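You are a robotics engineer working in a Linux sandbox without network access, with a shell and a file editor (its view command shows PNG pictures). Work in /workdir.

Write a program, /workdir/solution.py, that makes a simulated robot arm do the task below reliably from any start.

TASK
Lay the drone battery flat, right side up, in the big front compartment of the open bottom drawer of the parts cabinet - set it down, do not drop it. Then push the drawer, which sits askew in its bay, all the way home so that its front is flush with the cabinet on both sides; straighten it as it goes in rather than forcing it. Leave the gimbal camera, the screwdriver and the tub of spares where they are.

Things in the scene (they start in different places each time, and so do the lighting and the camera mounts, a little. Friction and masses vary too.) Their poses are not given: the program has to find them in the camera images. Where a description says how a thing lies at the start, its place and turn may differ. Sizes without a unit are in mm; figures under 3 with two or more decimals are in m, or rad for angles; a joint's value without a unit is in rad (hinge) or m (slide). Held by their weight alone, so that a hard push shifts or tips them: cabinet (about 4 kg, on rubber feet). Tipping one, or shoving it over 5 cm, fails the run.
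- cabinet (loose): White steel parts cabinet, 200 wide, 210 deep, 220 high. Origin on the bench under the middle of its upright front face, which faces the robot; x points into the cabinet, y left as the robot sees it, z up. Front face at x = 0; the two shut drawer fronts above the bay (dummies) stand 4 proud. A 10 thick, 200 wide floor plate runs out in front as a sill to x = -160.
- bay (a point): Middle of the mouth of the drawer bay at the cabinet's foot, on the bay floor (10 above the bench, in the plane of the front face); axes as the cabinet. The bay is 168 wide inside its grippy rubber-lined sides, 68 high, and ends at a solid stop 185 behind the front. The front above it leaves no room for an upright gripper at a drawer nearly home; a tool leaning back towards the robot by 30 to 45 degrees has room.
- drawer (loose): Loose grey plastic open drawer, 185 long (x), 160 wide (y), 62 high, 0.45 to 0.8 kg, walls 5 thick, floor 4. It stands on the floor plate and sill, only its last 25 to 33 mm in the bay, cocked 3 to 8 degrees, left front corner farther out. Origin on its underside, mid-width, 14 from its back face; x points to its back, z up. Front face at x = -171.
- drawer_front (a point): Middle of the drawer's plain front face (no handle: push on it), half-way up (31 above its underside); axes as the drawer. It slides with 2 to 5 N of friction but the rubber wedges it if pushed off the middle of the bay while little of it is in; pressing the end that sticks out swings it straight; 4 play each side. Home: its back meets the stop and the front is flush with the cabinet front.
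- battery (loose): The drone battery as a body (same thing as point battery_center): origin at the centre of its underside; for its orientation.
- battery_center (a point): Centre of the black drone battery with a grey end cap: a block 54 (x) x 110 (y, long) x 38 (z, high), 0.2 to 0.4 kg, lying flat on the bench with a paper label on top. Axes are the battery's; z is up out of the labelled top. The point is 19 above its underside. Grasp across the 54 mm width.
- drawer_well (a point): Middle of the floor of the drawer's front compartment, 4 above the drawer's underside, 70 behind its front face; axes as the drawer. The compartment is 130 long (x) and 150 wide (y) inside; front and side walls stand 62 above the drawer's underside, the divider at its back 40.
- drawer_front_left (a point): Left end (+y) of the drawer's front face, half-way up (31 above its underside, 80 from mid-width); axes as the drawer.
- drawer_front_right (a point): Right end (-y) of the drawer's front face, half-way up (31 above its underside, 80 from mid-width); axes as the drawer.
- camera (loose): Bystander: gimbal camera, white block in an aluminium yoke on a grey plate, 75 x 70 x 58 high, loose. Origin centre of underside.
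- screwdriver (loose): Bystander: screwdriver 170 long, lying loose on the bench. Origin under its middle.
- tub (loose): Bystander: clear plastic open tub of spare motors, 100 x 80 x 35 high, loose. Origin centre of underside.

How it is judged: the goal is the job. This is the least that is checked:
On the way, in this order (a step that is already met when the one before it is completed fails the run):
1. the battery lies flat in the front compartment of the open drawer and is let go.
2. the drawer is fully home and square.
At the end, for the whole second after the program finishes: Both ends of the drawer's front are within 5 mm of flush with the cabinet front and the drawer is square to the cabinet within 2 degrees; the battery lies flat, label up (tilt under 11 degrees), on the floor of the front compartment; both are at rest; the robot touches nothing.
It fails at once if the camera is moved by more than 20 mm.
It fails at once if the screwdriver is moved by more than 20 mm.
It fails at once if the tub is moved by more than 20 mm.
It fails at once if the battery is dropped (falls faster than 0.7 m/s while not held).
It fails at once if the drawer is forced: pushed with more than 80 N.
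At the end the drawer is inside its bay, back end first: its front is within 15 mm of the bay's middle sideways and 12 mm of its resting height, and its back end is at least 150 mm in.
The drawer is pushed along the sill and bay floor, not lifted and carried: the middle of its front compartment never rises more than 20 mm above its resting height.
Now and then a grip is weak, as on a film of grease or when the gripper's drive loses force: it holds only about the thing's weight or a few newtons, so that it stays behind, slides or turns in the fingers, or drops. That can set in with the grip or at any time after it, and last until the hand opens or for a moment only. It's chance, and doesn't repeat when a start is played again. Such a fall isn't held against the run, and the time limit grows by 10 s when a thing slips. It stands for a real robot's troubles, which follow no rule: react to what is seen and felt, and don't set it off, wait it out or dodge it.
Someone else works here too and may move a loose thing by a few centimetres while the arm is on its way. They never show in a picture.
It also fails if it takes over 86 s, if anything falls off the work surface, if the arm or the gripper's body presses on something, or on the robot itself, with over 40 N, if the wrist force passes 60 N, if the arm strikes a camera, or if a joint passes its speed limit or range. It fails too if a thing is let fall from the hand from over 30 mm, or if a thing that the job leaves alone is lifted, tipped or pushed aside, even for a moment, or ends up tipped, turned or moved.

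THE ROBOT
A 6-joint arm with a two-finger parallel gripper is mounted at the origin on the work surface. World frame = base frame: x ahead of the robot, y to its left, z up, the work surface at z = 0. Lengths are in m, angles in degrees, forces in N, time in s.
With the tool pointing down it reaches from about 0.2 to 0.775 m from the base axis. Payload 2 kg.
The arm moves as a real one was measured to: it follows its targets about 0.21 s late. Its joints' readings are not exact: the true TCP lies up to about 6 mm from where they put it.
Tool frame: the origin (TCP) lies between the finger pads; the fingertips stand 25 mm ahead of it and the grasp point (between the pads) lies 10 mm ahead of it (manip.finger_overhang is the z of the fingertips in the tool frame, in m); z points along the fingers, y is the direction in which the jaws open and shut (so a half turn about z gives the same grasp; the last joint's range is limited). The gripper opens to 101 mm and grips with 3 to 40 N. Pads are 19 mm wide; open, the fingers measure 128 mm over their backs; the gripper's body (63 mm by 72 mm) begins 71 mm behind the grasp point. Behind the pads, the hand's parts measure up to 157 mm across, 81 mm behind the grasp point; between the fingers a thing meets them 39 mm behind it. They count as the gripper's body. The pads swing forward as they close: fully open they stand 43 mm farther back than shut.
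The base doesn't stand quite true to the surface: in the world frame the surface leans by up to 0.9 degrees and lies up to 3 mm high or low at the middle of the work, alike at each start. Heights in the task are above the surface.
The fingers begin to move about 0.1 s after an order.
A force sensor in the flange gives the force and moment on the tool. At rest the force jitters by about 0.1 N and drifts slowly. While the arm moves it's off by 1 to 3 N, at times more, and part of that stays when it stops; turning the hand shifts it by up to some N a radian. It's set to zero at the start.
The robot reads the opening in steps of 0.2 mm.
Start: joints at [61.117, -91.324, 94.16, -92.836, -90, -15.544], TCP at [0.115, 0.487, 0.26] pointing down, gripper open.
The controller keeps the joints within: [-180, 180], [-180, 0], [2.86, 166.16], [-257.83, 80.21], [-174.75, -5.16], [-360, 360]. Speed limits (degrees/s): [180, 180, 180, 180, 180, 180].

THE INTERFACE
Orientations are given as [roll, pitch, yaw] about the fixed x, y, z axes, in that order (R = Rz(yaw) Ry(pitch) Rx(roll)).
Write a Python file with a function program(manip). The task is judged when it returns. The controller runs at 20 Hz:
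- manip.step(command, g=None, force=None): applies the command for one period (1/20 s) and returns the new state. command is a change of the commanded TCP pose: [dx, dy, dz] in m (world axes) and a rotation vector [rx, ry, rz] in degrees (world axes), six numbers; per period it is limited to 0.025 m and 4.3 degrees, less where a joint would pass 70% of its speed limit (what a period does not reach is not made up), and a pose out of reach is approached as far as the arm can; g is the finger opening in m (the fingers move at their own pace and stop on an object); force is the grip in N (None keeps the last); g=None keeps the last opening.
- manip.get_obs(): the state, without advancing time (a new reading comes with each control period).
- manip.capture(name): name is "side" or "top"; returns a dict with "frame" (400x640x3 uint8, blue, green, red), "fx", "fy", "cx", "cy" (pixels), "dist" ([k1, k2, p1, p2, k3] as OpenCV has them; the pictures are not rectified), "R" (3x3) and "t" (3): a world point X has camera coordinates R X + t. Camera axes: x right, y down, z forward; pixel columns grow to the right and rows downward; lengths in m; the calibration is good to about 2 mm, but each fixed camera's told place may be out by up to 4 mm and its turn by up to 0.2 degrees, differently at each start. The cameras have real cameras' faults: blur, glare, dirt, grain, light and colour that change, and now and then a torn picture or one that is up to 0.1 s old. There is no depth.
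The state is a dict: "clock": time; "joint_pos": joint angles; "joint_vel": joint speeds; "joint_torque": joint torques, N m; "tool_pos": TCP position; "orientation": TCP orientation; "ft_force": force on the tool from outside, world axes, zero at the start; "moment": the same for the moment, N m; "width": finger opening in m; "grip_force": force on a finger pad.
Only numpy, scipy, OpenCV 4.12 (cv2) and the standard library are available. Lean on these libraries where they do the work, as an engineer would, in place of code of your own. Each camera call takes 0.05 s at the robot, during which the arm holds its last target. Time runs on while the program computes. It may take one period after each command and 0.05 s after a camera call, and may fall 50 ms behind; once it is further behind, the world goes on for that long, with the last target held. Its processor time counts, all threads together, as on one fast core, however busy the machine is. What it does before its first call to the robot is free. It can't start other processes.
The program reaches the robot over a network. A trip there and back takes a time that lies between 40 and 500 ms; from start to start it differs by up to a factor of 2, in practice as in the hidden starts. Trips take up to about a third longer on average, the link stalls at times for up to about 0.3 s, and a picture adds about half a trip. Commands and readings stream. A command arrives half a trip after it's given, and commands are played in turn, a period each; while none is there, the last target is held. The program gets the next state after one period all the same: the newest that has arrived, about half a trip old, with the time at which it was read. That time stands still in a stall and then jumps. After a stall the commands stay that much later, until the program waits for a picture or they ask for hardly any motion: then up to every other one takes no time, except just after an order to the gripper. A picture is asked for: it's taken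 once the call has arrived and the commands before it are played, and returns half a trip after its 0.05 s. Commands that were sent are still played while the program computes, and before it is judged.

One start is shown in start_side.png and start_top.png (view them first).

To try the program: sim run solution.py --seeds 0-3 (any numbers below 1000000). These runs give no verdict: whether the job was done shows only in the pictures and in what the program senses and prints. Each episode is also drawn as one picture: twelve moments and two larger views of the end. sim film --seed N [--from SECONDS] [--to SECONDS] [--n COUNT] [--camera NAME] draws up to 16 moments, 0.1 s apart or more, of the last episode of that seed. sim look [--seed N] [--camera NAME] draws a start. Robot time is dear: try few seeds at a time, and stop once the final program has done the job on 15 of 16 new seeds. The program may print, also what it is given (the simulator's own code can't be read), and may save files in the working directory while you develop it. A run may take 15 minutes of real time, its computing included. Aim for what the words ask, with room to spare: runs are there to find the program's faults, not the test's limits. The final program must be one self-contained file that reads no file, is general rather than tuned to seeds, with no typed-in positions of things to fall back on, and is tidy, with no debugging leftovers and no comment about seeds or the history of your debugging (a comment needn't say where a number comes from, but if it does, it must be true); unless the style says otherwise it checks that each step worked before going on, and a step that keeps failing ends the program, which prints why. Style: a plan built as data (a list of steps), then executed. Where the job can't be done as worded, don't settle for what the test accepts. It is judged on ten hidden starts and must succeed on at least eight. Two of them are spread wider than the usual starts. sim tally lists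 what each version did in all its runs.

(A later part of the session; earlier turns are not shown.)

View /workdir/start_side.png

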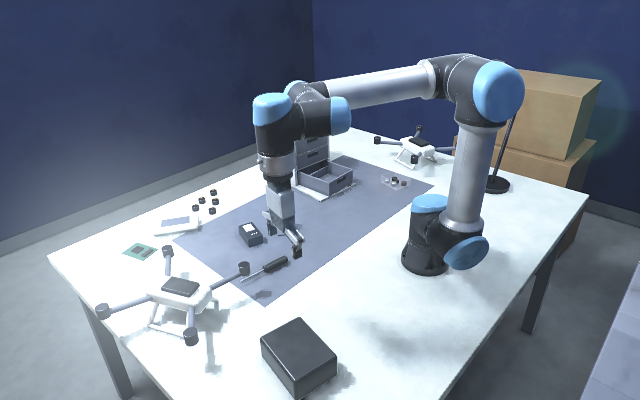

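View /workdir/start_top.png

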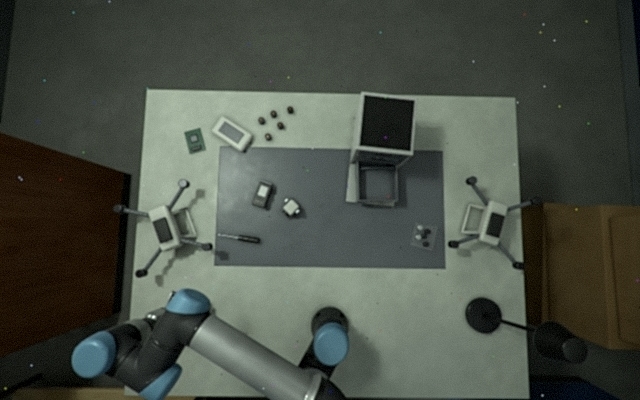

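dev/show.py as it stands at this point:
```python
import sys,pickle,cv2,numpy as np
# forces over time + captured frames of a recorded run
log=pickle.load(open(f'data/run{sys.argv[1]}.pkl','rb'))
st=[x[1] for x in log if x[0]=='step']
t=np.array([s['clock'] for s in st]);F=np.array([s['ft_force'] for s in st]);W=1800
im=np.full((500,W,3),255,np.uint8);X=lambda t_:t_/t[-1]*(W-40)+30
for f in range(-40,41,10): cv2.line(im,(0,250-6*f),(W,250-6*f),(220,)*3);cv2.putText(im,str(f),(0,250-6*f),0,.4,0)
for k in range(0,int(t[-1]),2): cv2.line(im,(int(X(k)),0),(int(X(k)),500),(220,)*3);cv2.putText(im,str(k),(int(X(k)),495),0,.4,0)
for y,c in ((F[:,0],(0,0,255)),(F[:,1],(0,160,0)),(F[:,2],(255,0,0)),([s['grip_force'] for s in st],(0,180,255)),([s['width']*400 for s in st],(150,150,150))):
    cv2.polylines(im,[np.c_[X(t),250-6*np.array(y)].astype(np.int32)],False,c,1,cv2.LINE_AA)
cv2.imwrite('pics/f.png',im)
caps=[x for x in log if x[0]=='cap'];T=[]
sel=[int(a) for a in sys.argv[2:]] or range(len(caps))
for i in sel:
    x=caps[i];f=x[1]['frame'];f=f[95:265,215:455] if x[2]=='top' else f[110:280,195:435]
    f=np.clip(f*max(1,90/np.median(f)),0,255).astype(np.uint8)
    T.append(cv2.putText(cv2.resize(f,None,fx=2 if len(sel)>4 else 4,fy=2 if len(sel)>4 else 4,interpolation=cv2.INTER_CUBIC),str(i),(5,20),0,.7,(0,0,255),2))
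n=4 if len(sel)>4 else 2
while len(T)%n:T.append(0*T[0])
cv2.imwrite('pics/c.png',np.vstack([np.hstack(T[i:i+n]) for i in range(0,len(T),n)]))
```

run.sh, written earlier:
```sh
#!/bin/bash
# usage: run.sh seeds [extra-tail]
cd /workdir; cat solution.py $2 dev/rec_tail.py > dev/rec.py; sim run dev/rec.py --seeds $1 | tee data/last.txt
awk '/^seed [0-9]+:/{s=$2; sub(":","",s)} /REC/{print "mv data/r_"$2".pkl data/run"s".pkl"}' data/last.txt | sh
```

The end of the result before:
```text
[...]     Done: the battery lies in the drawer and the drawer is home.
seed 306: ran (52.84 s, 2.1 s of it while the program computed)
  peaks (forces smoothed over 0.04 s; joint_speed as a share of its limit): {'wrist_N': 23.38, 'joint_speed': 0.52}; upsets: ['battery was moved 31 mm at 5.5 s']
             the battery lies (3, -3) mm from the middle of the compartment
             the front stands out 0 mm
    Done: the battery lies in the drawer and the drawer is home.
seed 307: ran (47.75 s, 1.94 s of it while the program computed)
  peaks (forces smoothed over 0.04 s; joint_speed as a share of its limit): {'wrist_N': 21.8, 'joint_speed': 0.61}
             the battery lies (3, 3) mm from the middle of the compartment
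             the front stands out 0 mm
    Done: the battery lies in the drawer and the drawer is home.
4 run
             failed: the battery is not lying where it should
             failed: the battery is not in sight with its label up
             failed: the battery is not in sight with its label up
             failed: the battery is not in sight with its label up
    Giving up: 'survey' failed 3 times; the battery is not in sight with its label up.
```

```bash
cd /workdir; sed -n '/seed 301: ran/,/Giving/p' data/fin0.txt; dev/run.sh 301 | head -30; python3 dev/show.py 301
```

View /workdir/pics/c.png

View /workdir/pics/f.png

```text
seed 301: ran (42.93 s, 6.11 s of it while the program computed)
  peaks (forces smoothed over 0.04 s; joint_speed as a share of its limit): {'wrist_N': 4.12, 'joint_speed': 0.52}; upsets: ['battery was moved 23 mm at 5.3 s']
  printed:
      0.0 s: survey
      2.8 s: reach over the battery
      8.5 s: grip it
     11.2 s: lift it
     13.4 s: carry it to the drawer
     19.4 s: set it down
     26.0 s: check how it lies
             failed: the battery is not lying where it should
     31.9 s: survey
             failed: the battery is not in sight with its label up
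     35.6 s: survey
             failed: the battery is not in sight with its label up
     38.4 s: survey
             failed: the battery is not in sight with its label up
    Giving up: 'survey' failed 3 times; the battery is not in sight with its label up.
seed 301: ran (43.1 s, 6.19 s of it while the program computed)
  peaks (forces smoothed over 0.04 s; joint_speed as a share of its limit): {'wrist_N': 4.17, 'joint_speed': 0.52}; upsets: ['battery was moved 23 mm at 5.3 s']
  printed:
      0.0 s: survey
      2.8 s: reach over the battery
      8.5 s: grip it
     11.2 s: lift it
     13.4 s: carry it to the drawer
     19.4 s: set it down
     26.0 s: check how it lies
             failed: the battery is not lying where it should
     32.0 s: survey
             failed: the battery is not in sight with its label up
     35.7 s: survey
             failed: the battery is not in sight with its label up
     38.7 s: survey
             failed: the battery is not in sight with its label up
    Giving up: 'survey' failed 3 times; the battery is not in sight with its label up.
    REC 37428
seed 301 drawn, picture: /workdir/pics/film_58_301.png
1 run
```

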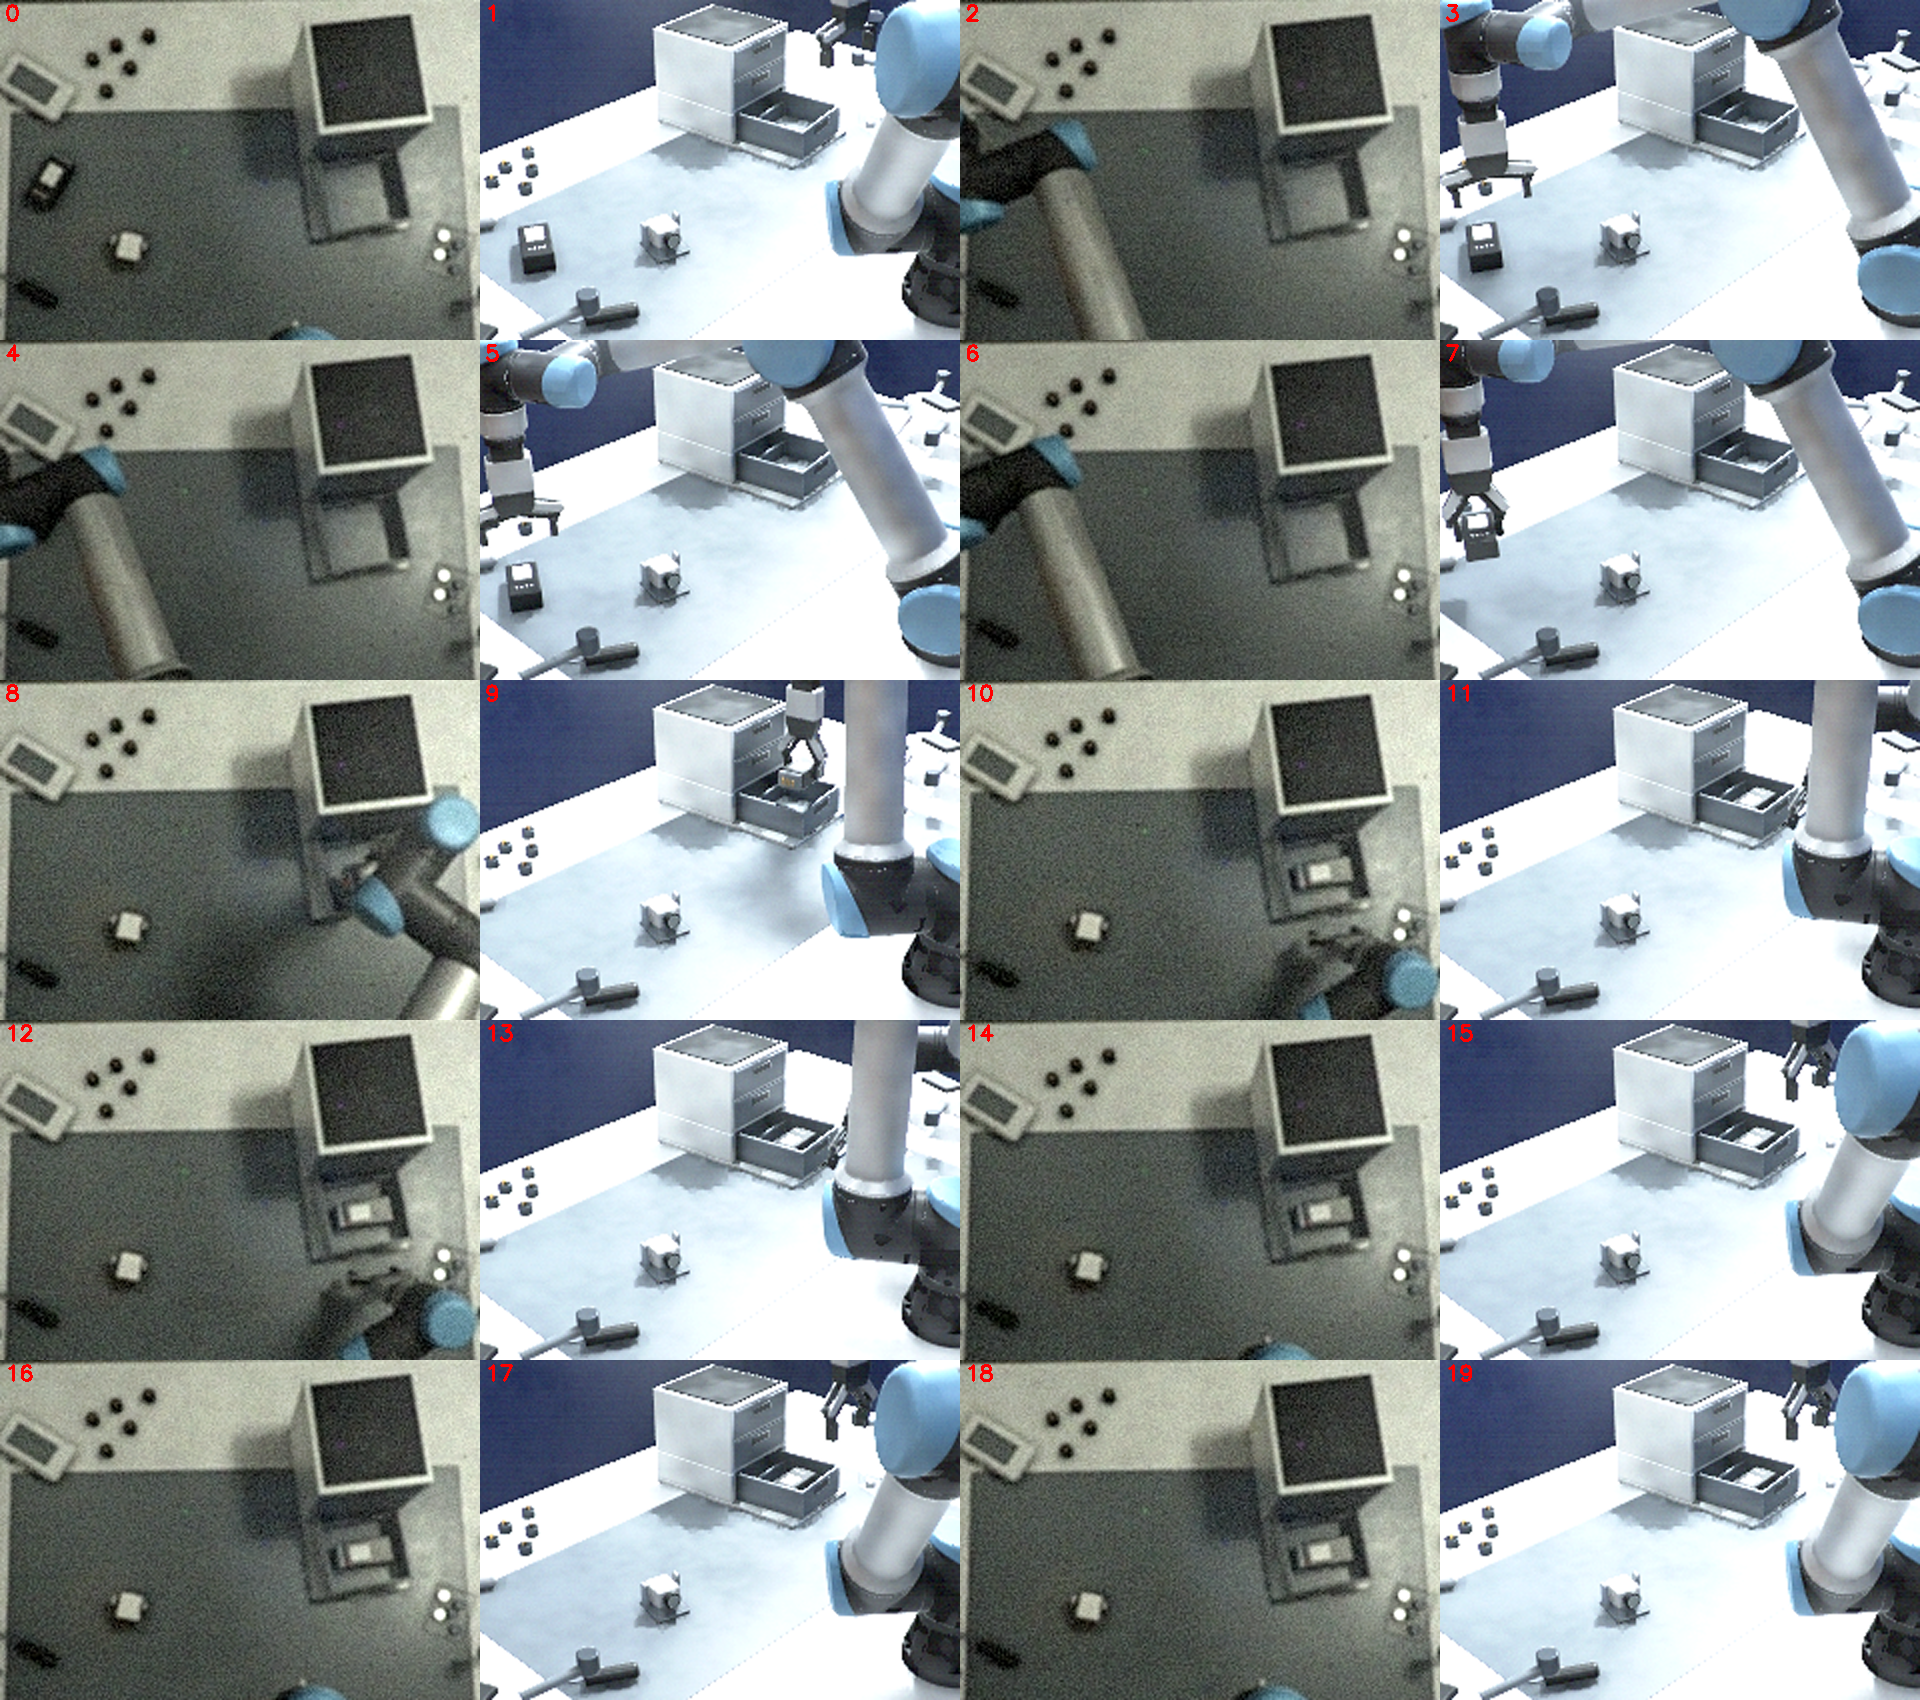

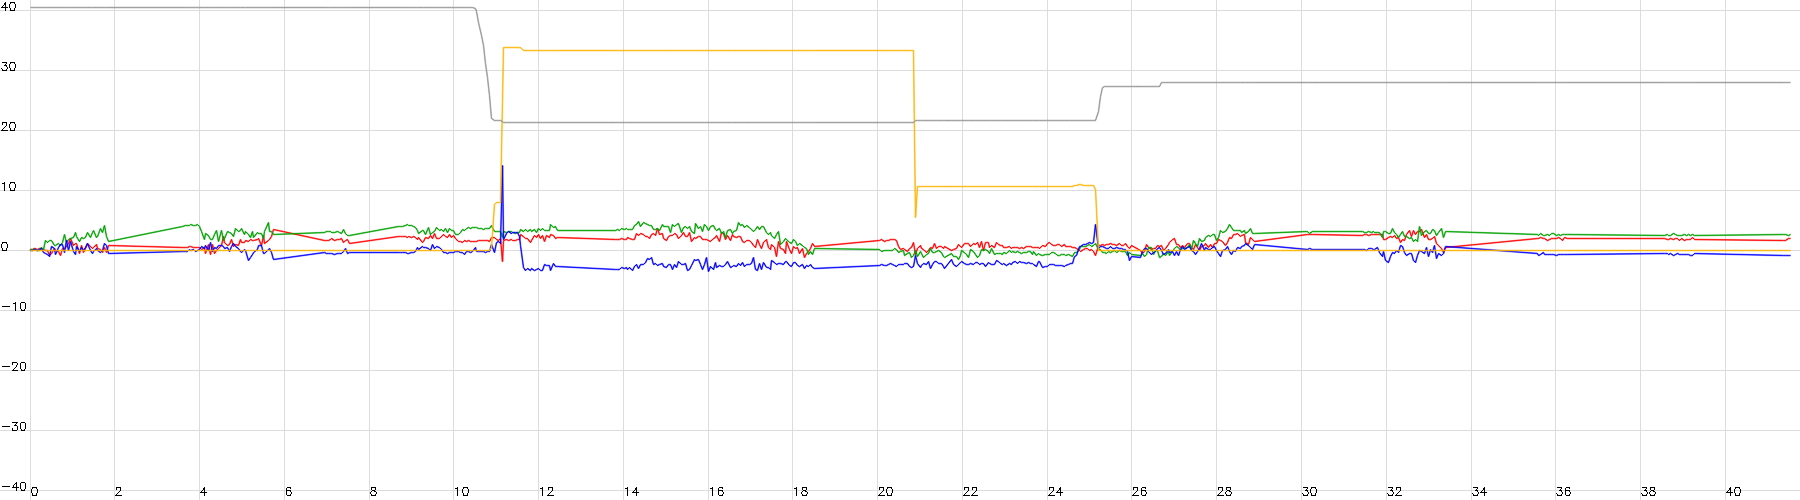

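```bash
cd /workdir && cat -n solution.py | sed -n 1,560p
```

```bash
cd /workdir && cat -n solution.py | sed -n 560,1100p
```

```bash
cd /workdir && cat dev/util.py dev/t12.py dev/run.sh dev/show.py; ls data dev
```

```text
     1	"""Lay the drone battery in the open drawer of the parts cabinet, then push the drawer home.
     2	
     3	Things are found by fitting their edges to the pictures of both cameras. The job is the list
     4	PLAN at the end of the file: each step checks its own result, and says how to back out and
     5	where to resume if it fails. Lengths are in m and angles in rad unless marked otherwise.
     6	"""
     7	from collections import Counter, namedtuple
     8	from functools import partial
     9	
    10	import cv2
    11	import numpy as np
    12	from scipy.optimize import differential_evolution
    13	from scipy.spatial.transform import Rotation
    14	
    15	MM = 1e-3
    16	DEG = np.pi / 180
    17	PERIOD = 0.05
    18	
    19	# The things.
    20	SILL = 10 * MM
    21	DRAWER_LENGTH = 185 * MM
    22	DRAWER_FRONT = -171 * MM            # x in the drawer's frame
    23	DRAWER_FLOOR = 4 * MM
    24	PLAY = 4 * MM                       # each side of the drawer in its bay
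    25	WELL_CENTRE = -101 * MM             # x in the drawer's frame
    26	WELL_HALF = np.array([65, 75]) * MM
    27	BATTERY_HALF = np.array([27, 55, 19]) * MM
    28	BATTERY_WIDTH = 2 * BATTERY_HALF[0]
    29	LABEL_OFFSET = 8 * MM               # from the battery's centre towards its cap
    30	GIMBAL_RADIUS = 40 * MM
    31	GIMBAL_HEIGHT = 58 * MM
    32	
    33	# The hand.
    34	FINGERTIP = 25 * MM                 # ahead of the TCP when shut
    35	FINGER_HALF_THICKNESS = 9.5 * MM
    36	OPEN = 101 * MM
    37	RELEASE = 68 * MM                   # leaves room for the fingers inside the drawer
    38	SQUEEZE = 48 * MM                   # where the fingers stop if they lose the battery
    39	LIGHT_SQUEEZE = 52.8 * MM           # the same on the way down: they then slide past it
    40	FIRM_GRIP = 30                      # N
    41	LIGHT_GRIP = 6                      # N; carries the battery, but slips before it presses hard
    42	TURN_RATE = 70 * DEG
    43	
    44	# The motions.
    45	HOVER = 0.06                        # of the TCP above its place in the grasp
    46	CARRY = 0.135                       # TCP height at which the battery clears the drawer
    47	PUSH_HEIGHT = 47 * MM
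    48	PUSH_WIDTH = 70 * MM                # two fingertips this far apart keep the drawer square
    49	BIND_FORCE = 18                     # N; more than this on the way in means it is wedging
    50	CONTACT_SHADOW = 3 * MM             # a shut drawer looks about this much farther out than it is
    51	NEARLY_SHUT = -30 * MM              # x of the drawer's front in the cabinet's frame
    52	
    53	
    54	class StepFailed(Exception):
    55	    """A step did not do what it should; the message says why."""
    56	
    57	
    58	def note(text):
    59	    print(f"         {text}")
    60	
    61	
    62	def require(condition, reason):
    63	    if not condition:
    64	        raise StepFailed(reason)
    65	
    66	
    67	# ---------------------------------------------------------------- geometry
    68	
    69	def frame(x=0.0, y=0.0, z=0.0, yaw=0.0, pitch=0.0, roll=0.0):
    70	    """Homogeneous transform; with array arguments, a stack of them."""
    71	    x, y, z, yaw, pitch, roll = np.broadcast_arrays(x, y, z, yaw, pitch, roll)
    72	    pose = np.tile(np.eye(4), x.shape + (1, 1))
    73	    pose[..., :3, :3] = Rotation.from_euler("xyz", np.stack([roll, pitch, yaw], -1)).as_matrix()
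    74	    pose[..., :3, 3] = np.stack([x, y, z], -1)
    75	    return pose
    76	
    77	
    78	def apply(pose, points):
    79	    """Points carried by a pose, or by each pose of a stack."""
    80	    return points @ np.swapaxes(pose[..., :3, :3], -1, -2) + pose[..., None, :3, 3]
    81	
    82	
    83	def relative(base, pose):
    84	    return np.linalg.inv(base) @ pose
    85	
    86	
    87	def shifted(pose, dx, dy, turn):
    88	    """The pose slid along the world axes and turned about the vertical through its origin."""
    89	    x, y, _ = pose[:3, 3]
    90	    return frame(x + dx, y + dy, 0.0, turn) @ frame(-x, -y) @ pose
    91	
    92	
    93	def at_height(pose, height):
    94	    return frame(z=height - pose[2, 3]) @ pose
    95	
    96	
    97	def yaw_of(pose):
    98	    return np.arctan2(pose[1, 0], pose[0, 0])
    99	
   100	
   101	def tilt_of(pose):
   102	    return np.arccos(np.clip(pose[2, 2], -1, 1))
   103	
   104	
   105	def tool_angles(pose):
   106	    """Yaw, pitch and roll of a tool that points more or less down, roll being near pi."""
   107	    return Rotation.from_matrix(pose[:3, :3] * [1, -1, -1]).as_euler("ZYX") + [0, 0, np.pi]
   108	
   109	
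   110	def tool_pose(state):
   111	    roll, pitch, yaw = np.radians(state["orientation"])
   112	    return frame(*state["tool_pos"], yaw, pitch, roll)
   113	
   114	
   115	def fingertip(width):
   116	    """How far the swinging fingertips stand ahead of the TCP at this opening."""
   117	    link, shut = 55 * MM, 3.4 * DEG
   118	    swing = np.arcsin(np.sin(shut) + width / 2 / link)
   119	    return FINGERTIP - link * (np.cos(shut) - np.cos(swing))
   120	
   121	
   122	def hand_spheres(tool, width):
   123	    """The fingers and the gripper's body as rows of (x, y, z, radius)."""
   124	    half, tip = width / 2 / MM, fingertip(width) / MM
   125	    rows = [np.linspace((0, 0, -90, 38), (0, 0, -210, 42), 8)]
   126	    for side in (-1, 1):
   127	        joints = [(0, side * (half + 5), tip - 8, 10), (0, side * (half + 6), tip - 38, 11),
   128	                  (0, side * (half + 16), tip - 54, 12), (0, side * 15, -78, 15)]
   129	        rows += [np.linspace(a, b, 6) for a, b in zip(joints, joints[1:])]
   130	    spheres = np.vstack(rows) * MM
   131	    spheres[:, :3] = apply(tool, spheres[:, :3])
   132	    return spheres
   133	
   134	
   135	def arm_spheres(joints):
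   136	    """The arm's links (UR5e proportions) as rows of (x, y, z, radius)."""
   137	    links = [(0.1625, 0, 90), (0, -0.425, 0), (0, -0.3922, 0), (0.1333, 0, 90), (0.0997, 0, -90)]
   138	    chain = [frame(yaw=np.pi)]
   139	    for angle, (offset, length, twist) in zip(joints, links):
   140	        link = frame(z=offset, yaw=angle * DEG) @ frame(x=length, roll=twist * DEG)
   141	        chain.append(chain[-1] @ link)
   142	    base, shoulder, elbow, wrist1, wrist2, wrist3 = (pose[:3, 3] for pose in chain)
   143	    axis2, axis5, axis6 = (chain[i][:3, 2] for i in (1, 4, 5))
   144	    tubes = [(base, shoulder, 0.075), (shoulder, shoulder + 0.15 * axis2, 0.068),
   145	             (shoulder + 0.138 * axis2, elbow + 0.138 * axis2, 0.06),
   146	             (elbow + 0.15 * axis2, elbow, 0.068), (elbow, wrist1, 0.05),
   147	             (wrist1 - 0.02 * axis2, wrist2, 0.05), (wrist2 - 0.03 * axis5, wrist3, 0.05),
   148	             (wrist3 - 0.03 * axis6, wrist3 + 0.11 * axis6, 0.048)]
   149	    return np.vstack([np.linspace((*a, radius), (*b, radius), 14) for a, b, radius in tubes])
   150	
   151	
   152	# From here the arm hides none of the things from either camera.
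   153	LOOKOUT = frame(0.26, -0.05, 0.31, roll=np.pi)
   154	# The tool in the battery's frame: jaws across its width, fingertips at half its height.
   155	GRASP = frame(z=fingertip(BATTERY_WIDTH), yaw=np.pi / 2, roll=np.pi)
   156	
   157	
   158	# ------------------------------------------------------------- edge models
   159	
   160	DARK, ANY, BRIGHT = -1, 0, 1
   161	
   162	
   163	class Shape:
   164	    """A thing as the borders of its flat patches and as solid boxes, given in mm.
   165	
   166	    A patch is (facing, x, y, z, tone): one of x, y, z is a number and the others are ranges.
   167	    It faces along that axis with the given sign, and is darker or brighter than what lies
   168	    around it. An optional last item lists the borders to use, such as "x- z+".
   169	    """
   170	
   171	    def __init__(self, patches, boxes, piece=30):
   172	        starts, ends, normals, tones = [], [], [], []
   173	        for facing, x, y, z, tone, *only in patches:
   174	            extent = [x, y, z]
   175	            n = next(i for i in range(3) if np.isscalar(extent[i]))
   176	            u, v = ((n + 1) % 3, (n + 2) % 3)[::facing]
   177	            corners = np.full((5, 3), float(extent[n]))
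   178	            corners[:, u] = np.take(extent[u], [0, 1, 1, 0, 0])
   179	            corners[:, v] = np.take(extent[v], [0, 0, 1, 1, 0])
   180	            names = ["xyz"[v] + "-", "xyz"[u] + "+", "xyz"[v] + "+", "xyz"[u] + "-"]
   181	            for name, a, b in zip(names, corners, corners[1:]):
   182	                if only and name not in only[0]:
   183	                    continue
   184	                count = int(np.ceil(np.linalg.norm(b - a) / piece))
   185	                cuts = np.linspace(a, b, count + 1)
   186	                starts += list(cuts[:-1])
   187	                ends += list(cuts[1:])
   188	                normals += [facing * np.eye(3)[n]] * count
   189	                tones += [tone] * count
   190	        self.starts, self.ends = np.array(starts) * MM, np.array(ends) * MM
   191	        self.normals, self.tones = np.array(normals), np.array(tones)
   192	        self.boxes = np.array(boxes) * MM
   193	
   194	    def hides(self, pose, eye, points):
   195	        """Which of the world points this thing hides from the eye."""
   196	        inverse = np.linalg.inv(pose)
   197	        points = apply(inverse, points)
   198	        rays = apply(inverse, eye[None]) - points + 1e-9
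   199	        walls = self.boxes + [0.3 * MM, -0.3 * MM]
   200	        hits = (walls[:, None] - points[..., None]) / rays[..., None]
   201	        enter, leave = hits.min(-1).max(-1), hits.max(-1).min(-1)
   202	        return ((enter < leave) & (leave > 0)).any(0)
   203	
   204	    def gap(self, pose, spheres):
   205	        """The least distance between this thing and the spheres."""
   206	        centres = apply(np.linalg.inv(pose), spheres[:, :3])
   207	        nearest = np.clip(centres, self.boxes[:, None, :, 0], self.boxes[:, None, :, 1])
   208	        return (np.linalg.norm(centres - nearest, axis=-1) - spheres[:, 3]).min()
   209	
   210	
   211	CABINET = Shape(
   212	    [(1, (12, 198), (-89, 89), 221, DARK),                   # mat on top
   213	     (1, (0, 210), (-100, 100), 220, BRIGHT, "x+ y-"),
   214	     (1, (0, 210), 100, (0, 220), BRIGHT, "x+"),
   215	     (-1, -4, (-88, 88), (150, 211), DARK, "y+ y- z+"),      # dummy fronts and their slots
   216	     (-1, -4, (-88, 88), (84, 144), DARK, "y+ y-"),
   217	     (-1, -4, (-30, 30), (184, 199), DARK),
   218	     (-1, -4, (-30, 30), (117, 132), DARK),
   219	     (-1, 0, (-84, 84), (10, 78), DARK, "y+"),               # bay
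   220	     (1, (-160, 0), 100, (0, 10), BRIGHT, "z-"),             # sill
   221	     (-1, -160, (-100, 100), (0, 10), BRIGHT, "z-"),
   222	     (1, (-160, 0), (-100, 100), 10, BRIGHT, "y+")],
   223	    boxes=[((0, 210), (-100, 100), (78, 220)),
   224	           ((0, 210), (84, 100), (0, 78)), ((0, 210), (-100, -84), (0, 78))],
   225	    piece=45)
   226	
   227	DRAWER = Shape(
   228	    [(1, (-171, 14), (75, 80), 62, BRIGHT, "y- y+"),         # rims of the walls and the divider
   229	     (1, (-171, 14), (-80, -75), 62, BRIGHT, "y- y+"),
   230	     (1, (-171, -166), (-80, 80), 62, BRIGHT, "x- x+"),
   231	     (1, (-36, -31), (-75, 75), 40, BRIGHT, "x- x+"),
   232	     (1, (-171, 14), 80, (0, 62), DARK, "z-"),               # left wall against the sill
   233	     (-1, -171, (-80, 80), (0, 62), ANY, "z- y- y+"),        # front and its slot
   234	     (-1, -171, (-30, 30), (36, 51), DARK)],
   235	    boxes=[((-171, 14), (75, 80), (0, 62)), ((-171, 14), (-80, -75), (0, 62)),
   236	           ((-171, -166), (-80, 80), (0, 62)), ((-36, -31), (-75, 75), (0, 40))])
   237	
   238	# What the side camera sees of the drawer when it is nearly shut.
   239	SHUT_DRAWER = Shape(
   240	    [(-1, -171, (-80, 80), (0, 62), DARK, "z-"), (-1, -171, (-30, 30), (36, 51), DARK)],
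   241	    boxes=DRAWER.boxes / MM)
   242	
   243	# Origin at its centre. The grey cap (y > 39) hardly shows against the bench and is left out.
   244	BATTERY = Shape(
   245	    [(1, (-27, 27), (-55, 39), 19, DARK), (-1, (-27, 27), (-55, 39), -19, DARK),
   246	     (1, 27, (-55, 39), (-19, 19), DARK), (-1, -27, (-55, 39), (-19, 19), DARK),
   247	     (-1, (-27, 27), -55, (-19, 19), DARK),
   248	     (1, (-16, 16), (-41, -34), 19, BRIGHT, "y- y+"),        # row of lamps
   249	     *2 * [(1, (-17, 17), (-13, 29), 19, BRIGHT)]],          # label, counted double
   250	    boxes=[((-27, 27), (-55, 55), (-19, 19))])
   251	
   252	# Only the top of its white block; to keep clear of it, it is taken as a cylinder.
   253	GIMBAL = Shape([(1, (-25, 25), (-21, 21), 56, BRIGHT)], boxes=[])
   254	
   255	
   256	# ------------------------------------------------------------------ vision
   257	
   258	class View:
   259	    """One camera's picture as contrast gradients, with the robot masked out.
   260	
   261	    shift is the offset in pixels that makes this camera agree with the other one.
   262	    """
   263	
   264	    def __init__(self, shot, state, shift=(0.0, 0.0)):
   265	        self.R, self.t = np.asarray(shot["R"]), np.asarray(shot["t"])
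   266	        self.eye = -self.R.T @ self.t
   267	        self.focal = np.array([shot["fx"], shot["fy"]])
   268	        self.centre = np.array([shot["cx"], shot["cy"]])
   269	        self.shift = np.array(shift, float)
   270	        grey = shot["frame"].mean(2, dtype=np.float32)
   271	        if np.any(shot["dist"]):
   272	            matrix = np.vstack([np.c_[np.diag(self.focal), self.centre], [0, 0, 1]])
   273	            grey = cv2.undistort(grey, matrix, np.asarray(shot["dist"]))
   274	        self.grey = cv2.GaussianBlur(grey, (0, 0), 0.6)
   275	
   276	        robot = np.vstack([arm_spheres(state["joint_pos"]),
   277	                           hand_spheres(tool_pose(state), state["width"])])
   278	        pixels = np.rint(self.project(robot[:, :3]) + self.shift).astype(int)
   279	        radii = robot[:, 3] * self.focal[0] / (robot[:, :3] @ self.R[2] + self.t[2])
   280	        self.free = np.ones_like(grey)
   281	        for pixel, radius in zip(pixels, radii):
   282	            cv2.circle(self.free, tuple(pixel), round(1.1 * radius), 0, -1)
   283	
   284	        veil = cv2.blur(cv2.erode(self.grey, np.ones((31, 31))), (31, 31))      # from glare
   285	        level = cv2.GaussianBlur(grey, (0, 0), 5) - 0.75 * veil + 12
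   286	        slopes = [cv2.Sobel(self.grey, -1, *order) / 8 / level * self.free
   287	                  for order in ((1, 0), (0, 1))]
   288	        self.field = cv2.merge(slopes + [self.free])
   289	        self.soft_field = cv2.GaussianBlur(self.field, (0, 0), 1.3)
   290	
   291	    def project(self, points):
   292	        local = points @ self.R.T + self.t
   293	        return local[..., :2] / local[..., 2:] * self.focal + self.centre
   294	
   295	    def sample(self, image, points):
< truncated lines 296-301 >
...one view."""
   302	
   303	    SAMPLES = np.linspace(0.1, 0.9, 5, dtype=np.float32).reshape(-1, 1, 1, 1)
   304	
   305	    def __init__(self, shape, view, guess, blockers):
   306	        keep = np.ones(len(shape.tones), bool)
   307	        for blocker, pose in blockers:
   308	            for share in (0.2, 0.8):
   309	                points = apply(guess, shape.starts + share * (shape.ends - shape.starts))
   310	                keep &= ~blocker.hides(pose, view.eye, points)
   311	        self.view = view
   312	        self.starts, self.ends = shape.starts[keep], shape.ends[keep]
   313	        self.normals, self.tones = shape.normals[keep], shape.tones[keep]
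   314	
   315	    def __call__(self, poses, shift=0.0, soft=False):
   316	        """Edge evidence and visible length of border (pixels) for each pose of a stack."""
   317	        view = self.view
   318	        if not len(self.tones):
   319	            return np.zeros((2, len(poses)))
   320	        starts = view.project(apply(poses, self.starts))
   321	        along = (view.project(apply(poses, self.ends)) - starts).astype(np.float32)
   322	        pixels = (starts + view.shift + shift).astype(np.float32) + self.SAMPLES * along
   323	        field = cv2.remap(view.soft_field if soft else view.field,
   324	                          pixels.reshape(-1, len(self.tones), 2), None, cv2.INTER_LINEAR)
   325	        slope_u, slope_v, free = np.moveaxis(field.reshape(*pixels.shape[:3], 3).mean(0), -1, 0)
   326	        length = np.linalg.norm(along, axis=-1) + 1e-6
   327	        inward = (slope_u * along[..., 1] - slope_v * along[..., 0]) / length
   328	        contrast = np.where(self.tones == ANY, 0.7 * np.abs(inward), self.tones * inward)
   329	        eye = np.einsum("hij,hi->hj", poses[:, :3, :3], view.eye - poses[:, :3, 3])
   330	        length *= eye @ self.normals.T > (self.starts * self.normals).sum(1)
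   331	        return np.array([(length * np.arcsinh(contrast / 0.04)).sum(1), (length * free).sum(1)])
   332	
   333	
   334	def evidence(matches, poses, **options):
   335	    """Edge evidence from all views for a pose, or for each pose of a stack."""
   336	    stack = poses.reshape(-1, 4, 4)
   337	    return sum(match(stack, **options)[0] for match in matches).reshape(poses.shape[:-2])
   338	
   339	
   340	def quality(matches, pose):
   341	    """Edge evidence per visible pixel of border; a mere glimpse counts for less."""
   342	    total, length = sum(match(pose[None])[:, 0] for match in matches)
   343	    return total / max(length, 80)
   344	
   345	
   346	def maximise(score, spans, effort=1):
   347	    """The offsets, each within its span, that maximise a vectorised score."""
   348	    return differential_evolution(
   349	        lambda offsets: -score(*offsets), [(-span, span) for span in spans],
   350	        x0=np.zeros(len(spans)), popsize=14 * effort, maxiter=30, tol=0.002, mutation=(0.4, 0.9),
   351	        recombination=0.9, vectorized=True, updating="deferred", polish=False, rng=0).x
   352	
   353	
   354	def sweep(matches, guess, reach, step, turns, offset=np.eye(4)):
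   355	    """The best pose on a level grid about the guess; the thing lies at offset from the pivot."""
   356	    slide = np.arange(-reach, reach + step / 2, step)
   357	    poses = shifted(guess, *(axis.ravel() for axis in np.meshgrid(slide, slide, turns))) @ offset
   358	    return poses[evidence(matches, poses, soft=True).argmax()]
   359	
   360	
   361	def refine(matches, guess, reach, turn, align=0.0):
   362	    """Level fit about the guess. The last view may shift by align pixels, and keeps that shift."""
   363	    def score(dx, dy, dyaw, du=0.0, dv=0.0):
   364	        poses = shifted(guess, dx, dy, dyaw)
   365	        shift = np.stack([du, dv], -1).reshape(-1, 1, 2)
   366	        return sum(match(poses)[0] for match in matches[:-1]) + matches[-1](poses, shift)[0]
   367	
   368	    best = maximise(score, [reach, reach, turn] + ([align, align] if align else []))
   369	    if align:
   370	        matches[-1].view.shift += best[3:]
   371	    return shifted(guess, *best[:3])
   372	
   373	
   374	def relocate(matches, guess, reach, turn):
   375	    """Level fit of a thing that is probably where it was, but may have been moved."""
   376	    moved = sweep(matches, guess, reach, 6 * MM, np.linspace(-turn, turn, 7))
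   377	    fits = [refine(matches, start, 7 * MM, turn / 3) for start in (guess, moved)]
   378	    return max(fits, key=lambda pose: evidence(matches, pose))
   379	
   380	
   381	def spot(views, height, bright, dark, yaws, count, allowed):
   382	    """Rough poses (at z = 0) of a level pattern at a given height, best first.
   383	
   384	    bright and dark mark the parts of the pattern, given arrays of x and y in mm;
   385	    allowed marks the places to consider, given an array of world points.
   386	    """
   387	    cell = 4
   388	    axes = np.arange(200, 1000, cell), np.arange(-640, 640, cell), [height / MM]
   389	    points = np.stack(np.meshgrid(*axes, indexing="ij"), -1)[:, :, 0] * MM
   390	    plan = sum(view.sample(np.log(view.grey + 8), points) for view in views)
   391	    x, y = np.mgrid[-36:37, -36:37] * cell
   392	    responses = []
   393	    for yaw in yaws:
   394	        u, v = x * np.cos(yaw) + y * np.sin(yaw), y * np.cos(yaw) - x * np.sin(yaw)
   395	        light = bright(u, v)
   396	        shade = dark(u, v) & ~light
   397	        responses.append(cv2.filter2D(plan, -1, light / light.sum() - shade / shade.sum()))
   398	    best, turn = np.max(responses, 0), yaws[np.argmax(responses, 0)]
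   399	    peaks = (best == cv2.dilate(best, np.ones((13, 13)))) & allowed(points)
   400	    peaks &= views[0].sample(views[0].free, points) > 0.5
   401	    order = np.argsort(-best[peaks])[:count]
   402	    return [frame(x, y, 0, yaw) for (x, y, _), yaw in zip(points[peaks][order], turn[peaks][order])]
   403	
   404	
   405	def rectangle(half_x, half_y, centre_y=0):
   406	    return lambda x, y: (abs(x) <= half_x) & (abs(y - centre_y) <= half_y)
   407	
   408	
   409	def border(half_x, half_y, width):
   410	    outer, inner = rectangle(half_x + width, half_y + width), rectangle(half_x, half_y)
   411	    return lambda x, y: outer(x, y) & ~inner(x, y)
   412	
   413	
   414	class Scene:
   415	    """What is known of the things on the bench, kept up to date from (top, side) views."""
   416	
   417	    def __init__(self):
   418	        self.cabinet = self.battery = self.gimbal = None
   419	        # Middle of the lower edge of the drawer's front, in the cabinet's frame. The first
   420	        # search for it is centred on how the task says the drawer sits in its bay.
   421	        self.front = frame(29 * MM - DRAWER_LENGTH, -15 * MM, SILL, 5 * DEG)
   422	        # The side view's shift near the cabinet and near the battery.
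   423	        self.cabinet_shift = self.battery_shift = np.zeros(2)
   424	
   425	    @property
   426	    def drawer(self):
   427	        return self.cabinet @ self.front @ frame(x=-DRAWER_FRONT)
   428	
   429	    @property
   430	    def well(self):
   431	        """Pose of a battery lying in the middle of the front compartment."""
   432	        return self.drawer @ frame(x=WELL_CENTRE, z=DRAWER_FLOOR + BATTERY_HALF[2])
   433	
   434	    @property
   435	    def fixtures(self):
   436	        return [(CABINET, self.cabinet), (DRAWER, self.drawer)]
   437	
   438	    def matches(self, shape, views, guess):
   439	        return [Match(shape, view, guess, self.fixtures) for view in views]
   440	
   441	    def find_cabinet(self, views):
   442	        tops = spot(views, 0.22, border(91, 87, 13), border(75, 71, 16),
   443	                    np.arange(-36, 37, 4) * DEG, 1, lambda points: points[..., 0] > 0.4)
   444	        require(tops, "the cabinet is not in sight")
   445	        self.cabinet = tops[0] @ frame(x=-0.105)
   446	        for reach, turn, align in ((12 * MM, 4 * DEG, 4), (3 * MM, DEG, 1)):
   447	            matches = self.matches(CABINET, views, self.cabinet)
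   448	            self.cabinet = refine(matches, self.cabinet, reach, turn, align)
   449	        require(min(quality([match], self.cabinet) for match in matches) > 1.0,
   450	                "the cabinet is not in sight")
   451	        self.cabinet_shift = views[-1].shift.copy()
   452	
   453	    def track_cabinet(self, views):
   454	        matches = self.matches(CABINET, views, self.cabinet)
   455	        pose = refine(matches, self.cabinet, 4 * MM, 1.5 * DEG)
   456	        if quality(matches, pose) < 1.9:
   457	            pose = relocate(matches, pose, 54 * MM, 12 * DEG)
   458	        require(quality(matches, pose) > 1.0, "lost sight of the cabinet")
   459	        self.cabinet = pose
   460	
   461	    def track_drawer(self, views):
   462	        """Fit the drawer near where it is thought to be, with its back in the bay.
   463	
   464	        When nearly shut it is taken as square, as the bay then holds it, and only the side view
   465	        counts: from above, a shadow on the sill looks like its front.
   466	        """
   467	        def front(dx, front_y, back_y):
   468	            yaw = 0.0 if shut else np.arcsin((back_y - front_y) / DRAWER_LENGTH)
   469	            return frame(expected + dx, front_y, SILL, yaw)
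   470	
   471	        def drawer(*offsets):
   472	            return self.cabinet @ front(*offsets) @ frame(x=-DRAWER_FRONT)
   473	
   474	        def score(dx, front_y, back_y):
   475	            return evidence(matches, drawer(dx, front_y, back_y)) - 2 * (back_y / MM) ** 2
   476	
   477	        expected = self.front[0, 3]
   478	        shut = expected > NEARLY_SHUT
   479	        shape, views = (SHUT_DRAWER, views[-1:]) if shut else (DRAWER, views)
   480	        matches = self.matches(shape, views, self.drawer)
   481	        inside = max(DRAWER_LENGTH + expected, 30 * MM)
   482	        swing = min(PLAY * (2 * DRAWER_LENGTH / inside - 1), 36 * MM)
   483	        best = maximise(score, [14 * MM, swing, PLAY], effort=3)
   484	        if quality(matches, drawer(*best)) < 0.6:
   485	            far = maximise(score, [50 * MM, swing, PLAY], effort=5)
   486	            if score(*far) > 1.25 * score(*best):
   487	                best = far
   488	        require(quality(matches, drawer(*best)) > 0.35 and front(*best)[0, 3] < 5 * MM,
   489	                "the drawer is not where it should be")
   490	        self.front = front(*best)
   491	
   492	    def in_well(self, points):
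   493	        return (abs(apply(np.linalg.inv(self.well), points)[..., :2]) < WELL_HALF).all(-1)
   494	
   495	    def convincing(self, matches, pose):
   496	        """Whether a battery fit holds as a whole, and in each view that sees enough of it."""
   497	        least = 0.8 if self.in_well(pose[None, :3, 3])[0] else 1.05     # the drawer is dark inside
   498	        totals, lengths = np.hstack([match(pose[None]) for match in matches])
   499	        return quality(matches, pose) > least and (totals > 0.4 * lengths)[lengths > 70].all()
   500	
   501	    def battery_guesses(self, views, height, count, allowed):
   502	        """Level poses, either way round, for each likely label at that height."""
   503	        for label in spot(views, height, rectangle(15, 19), rectangle(27, 47, -16),
   504	                          np.arange(0, 360, 30) * DEG, count, allowed):
   505	            label = at_height(label, height - BATTERY_HALF[2])
   506	            rough = sweep(self.matches(BATTERY, views, label), label, 8 * MM, 4 * MM,
   507	                          np.arange(0, 360, 10) * DEG, frame(y=-LABEL_OFFSET))
   508	            yield rough
   509	            yield rough @ frame(y=2 * LABEL_OFFSET, yaw=np.pi)
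   510	
   511	    def flat_fits(self, views):
   512	        """(matches, pose) for a battery flat on the bench or on the drawer's floor."""
   513	        def on_bench(points):
   514	            x, y, _ = np.moveaxis(apply(np.linalg.inv(self.cabinet), points), -1, 0)
   515	            return (np.linalg.norm(points, axis=-1) < 0.82) & ((x < -0.17) | (abs(y) > 0.11))
   516	
   517	        for floor, count, allowed in ((0, 4, on_bench), (SILL + DRAWER_FLOOR, 1, self.in_well)):
   518	            for guess in self.battery_guesses(views, floor + 2 * BATTERY_HALF[2], count, allowed):
   519	                matches = self.matches(BATTERY, views, guess)
   520	                yield matches, refine(matches, guess, 6 * MM, 10 * DEG)
   521	
   522	    def leaning_fits(self, views):
   523	        """(matches, pose) for a fallen battery with one end on a wall of the drawer."""
   524	        def near_drawer(points):
   525	            x, y, _ = np.moveaxis(apply(np.linalg.inv(self.well), points), -1, 0)
   526	            return (abs(y) < 0.17) & (x > -0.15) & (x < 0.09)
   527	
   528	        def propped(dx, dy, dyaw, droll):
   529	            """Low edge on the floor, label on the top camera's line of sight to it."""
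   530	            turned = frame(yaw=yaw_of(guess) + dyaw, roll=roll + droll)
   531	            height = floor + abs(turned[..., 2, :3]) @ BATTERY_HALF
   532	            to_label = apply(turned, on_top)[..., 0, :]
   533	            rise = height + to_label[..., 2] - label[2]
   534	            x, y, _ = (label + np.multiply.outer(rise, sight / sight[2]) - to_label).T
   535	            return frame(x + dx, y + dy, height) @ turned
   536	
   537	        on_top = np.array([[0, LABEL_OFFSET, BATTERY_HALF[2]]])
   538	        axis = np.linspace((0, -0.04, 0), (0, 0.04, 0), 9)
   539	        for guess in self.battery_guesses(views[:1], 65 * MM, 2, near_drawer):
   540	            label = apply(guess, on_top)[0]
   541	            sight = views[0].eye - label
   542	            floor = SILL + DRAWER_FLOOR if self.in_well(label[None])[0] else 0
   543	            for roll in (-38 * DEG, 38 * DEG):
   544	                matches = self.matches(BATTERY, views, propped(0, 0, 0, 0))
   545	                pose = propped(*maximise(lambda *step: evidence(matches, propped(*step)),
   546	                                         [8 * MM, 8 * MM, 20 * DEG, 18 * DEG], effort=2))
   547	                core = np.c_[apply(pose, axis), np.full(len(axis), BATTERY_HALF[2])]
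   548	                if abs(DRAWER.gap(self.drawer, core)) < 10 * MM:
   549	                    yield matches, pose
   550	
   551	    def find_battery(self, views):
   552	        def best(fits):
   553	            return max(fits, key=lambda fit: evidence(*fit), default=(None, None))
   554	
   555	        matches, pose = best(self.flat_fits(views))
   556	        if matches:
   557	            pose = refine(matches, pose, 4 * MM, 4 * DEG, align=1.5)
   558	        if not (matches and self.convincing(matches, pose)):
   559	            views[-1].shift = self.cabinet_shift.copy()
   560	            matches, pose = best(self.leaning_fits(views))
```

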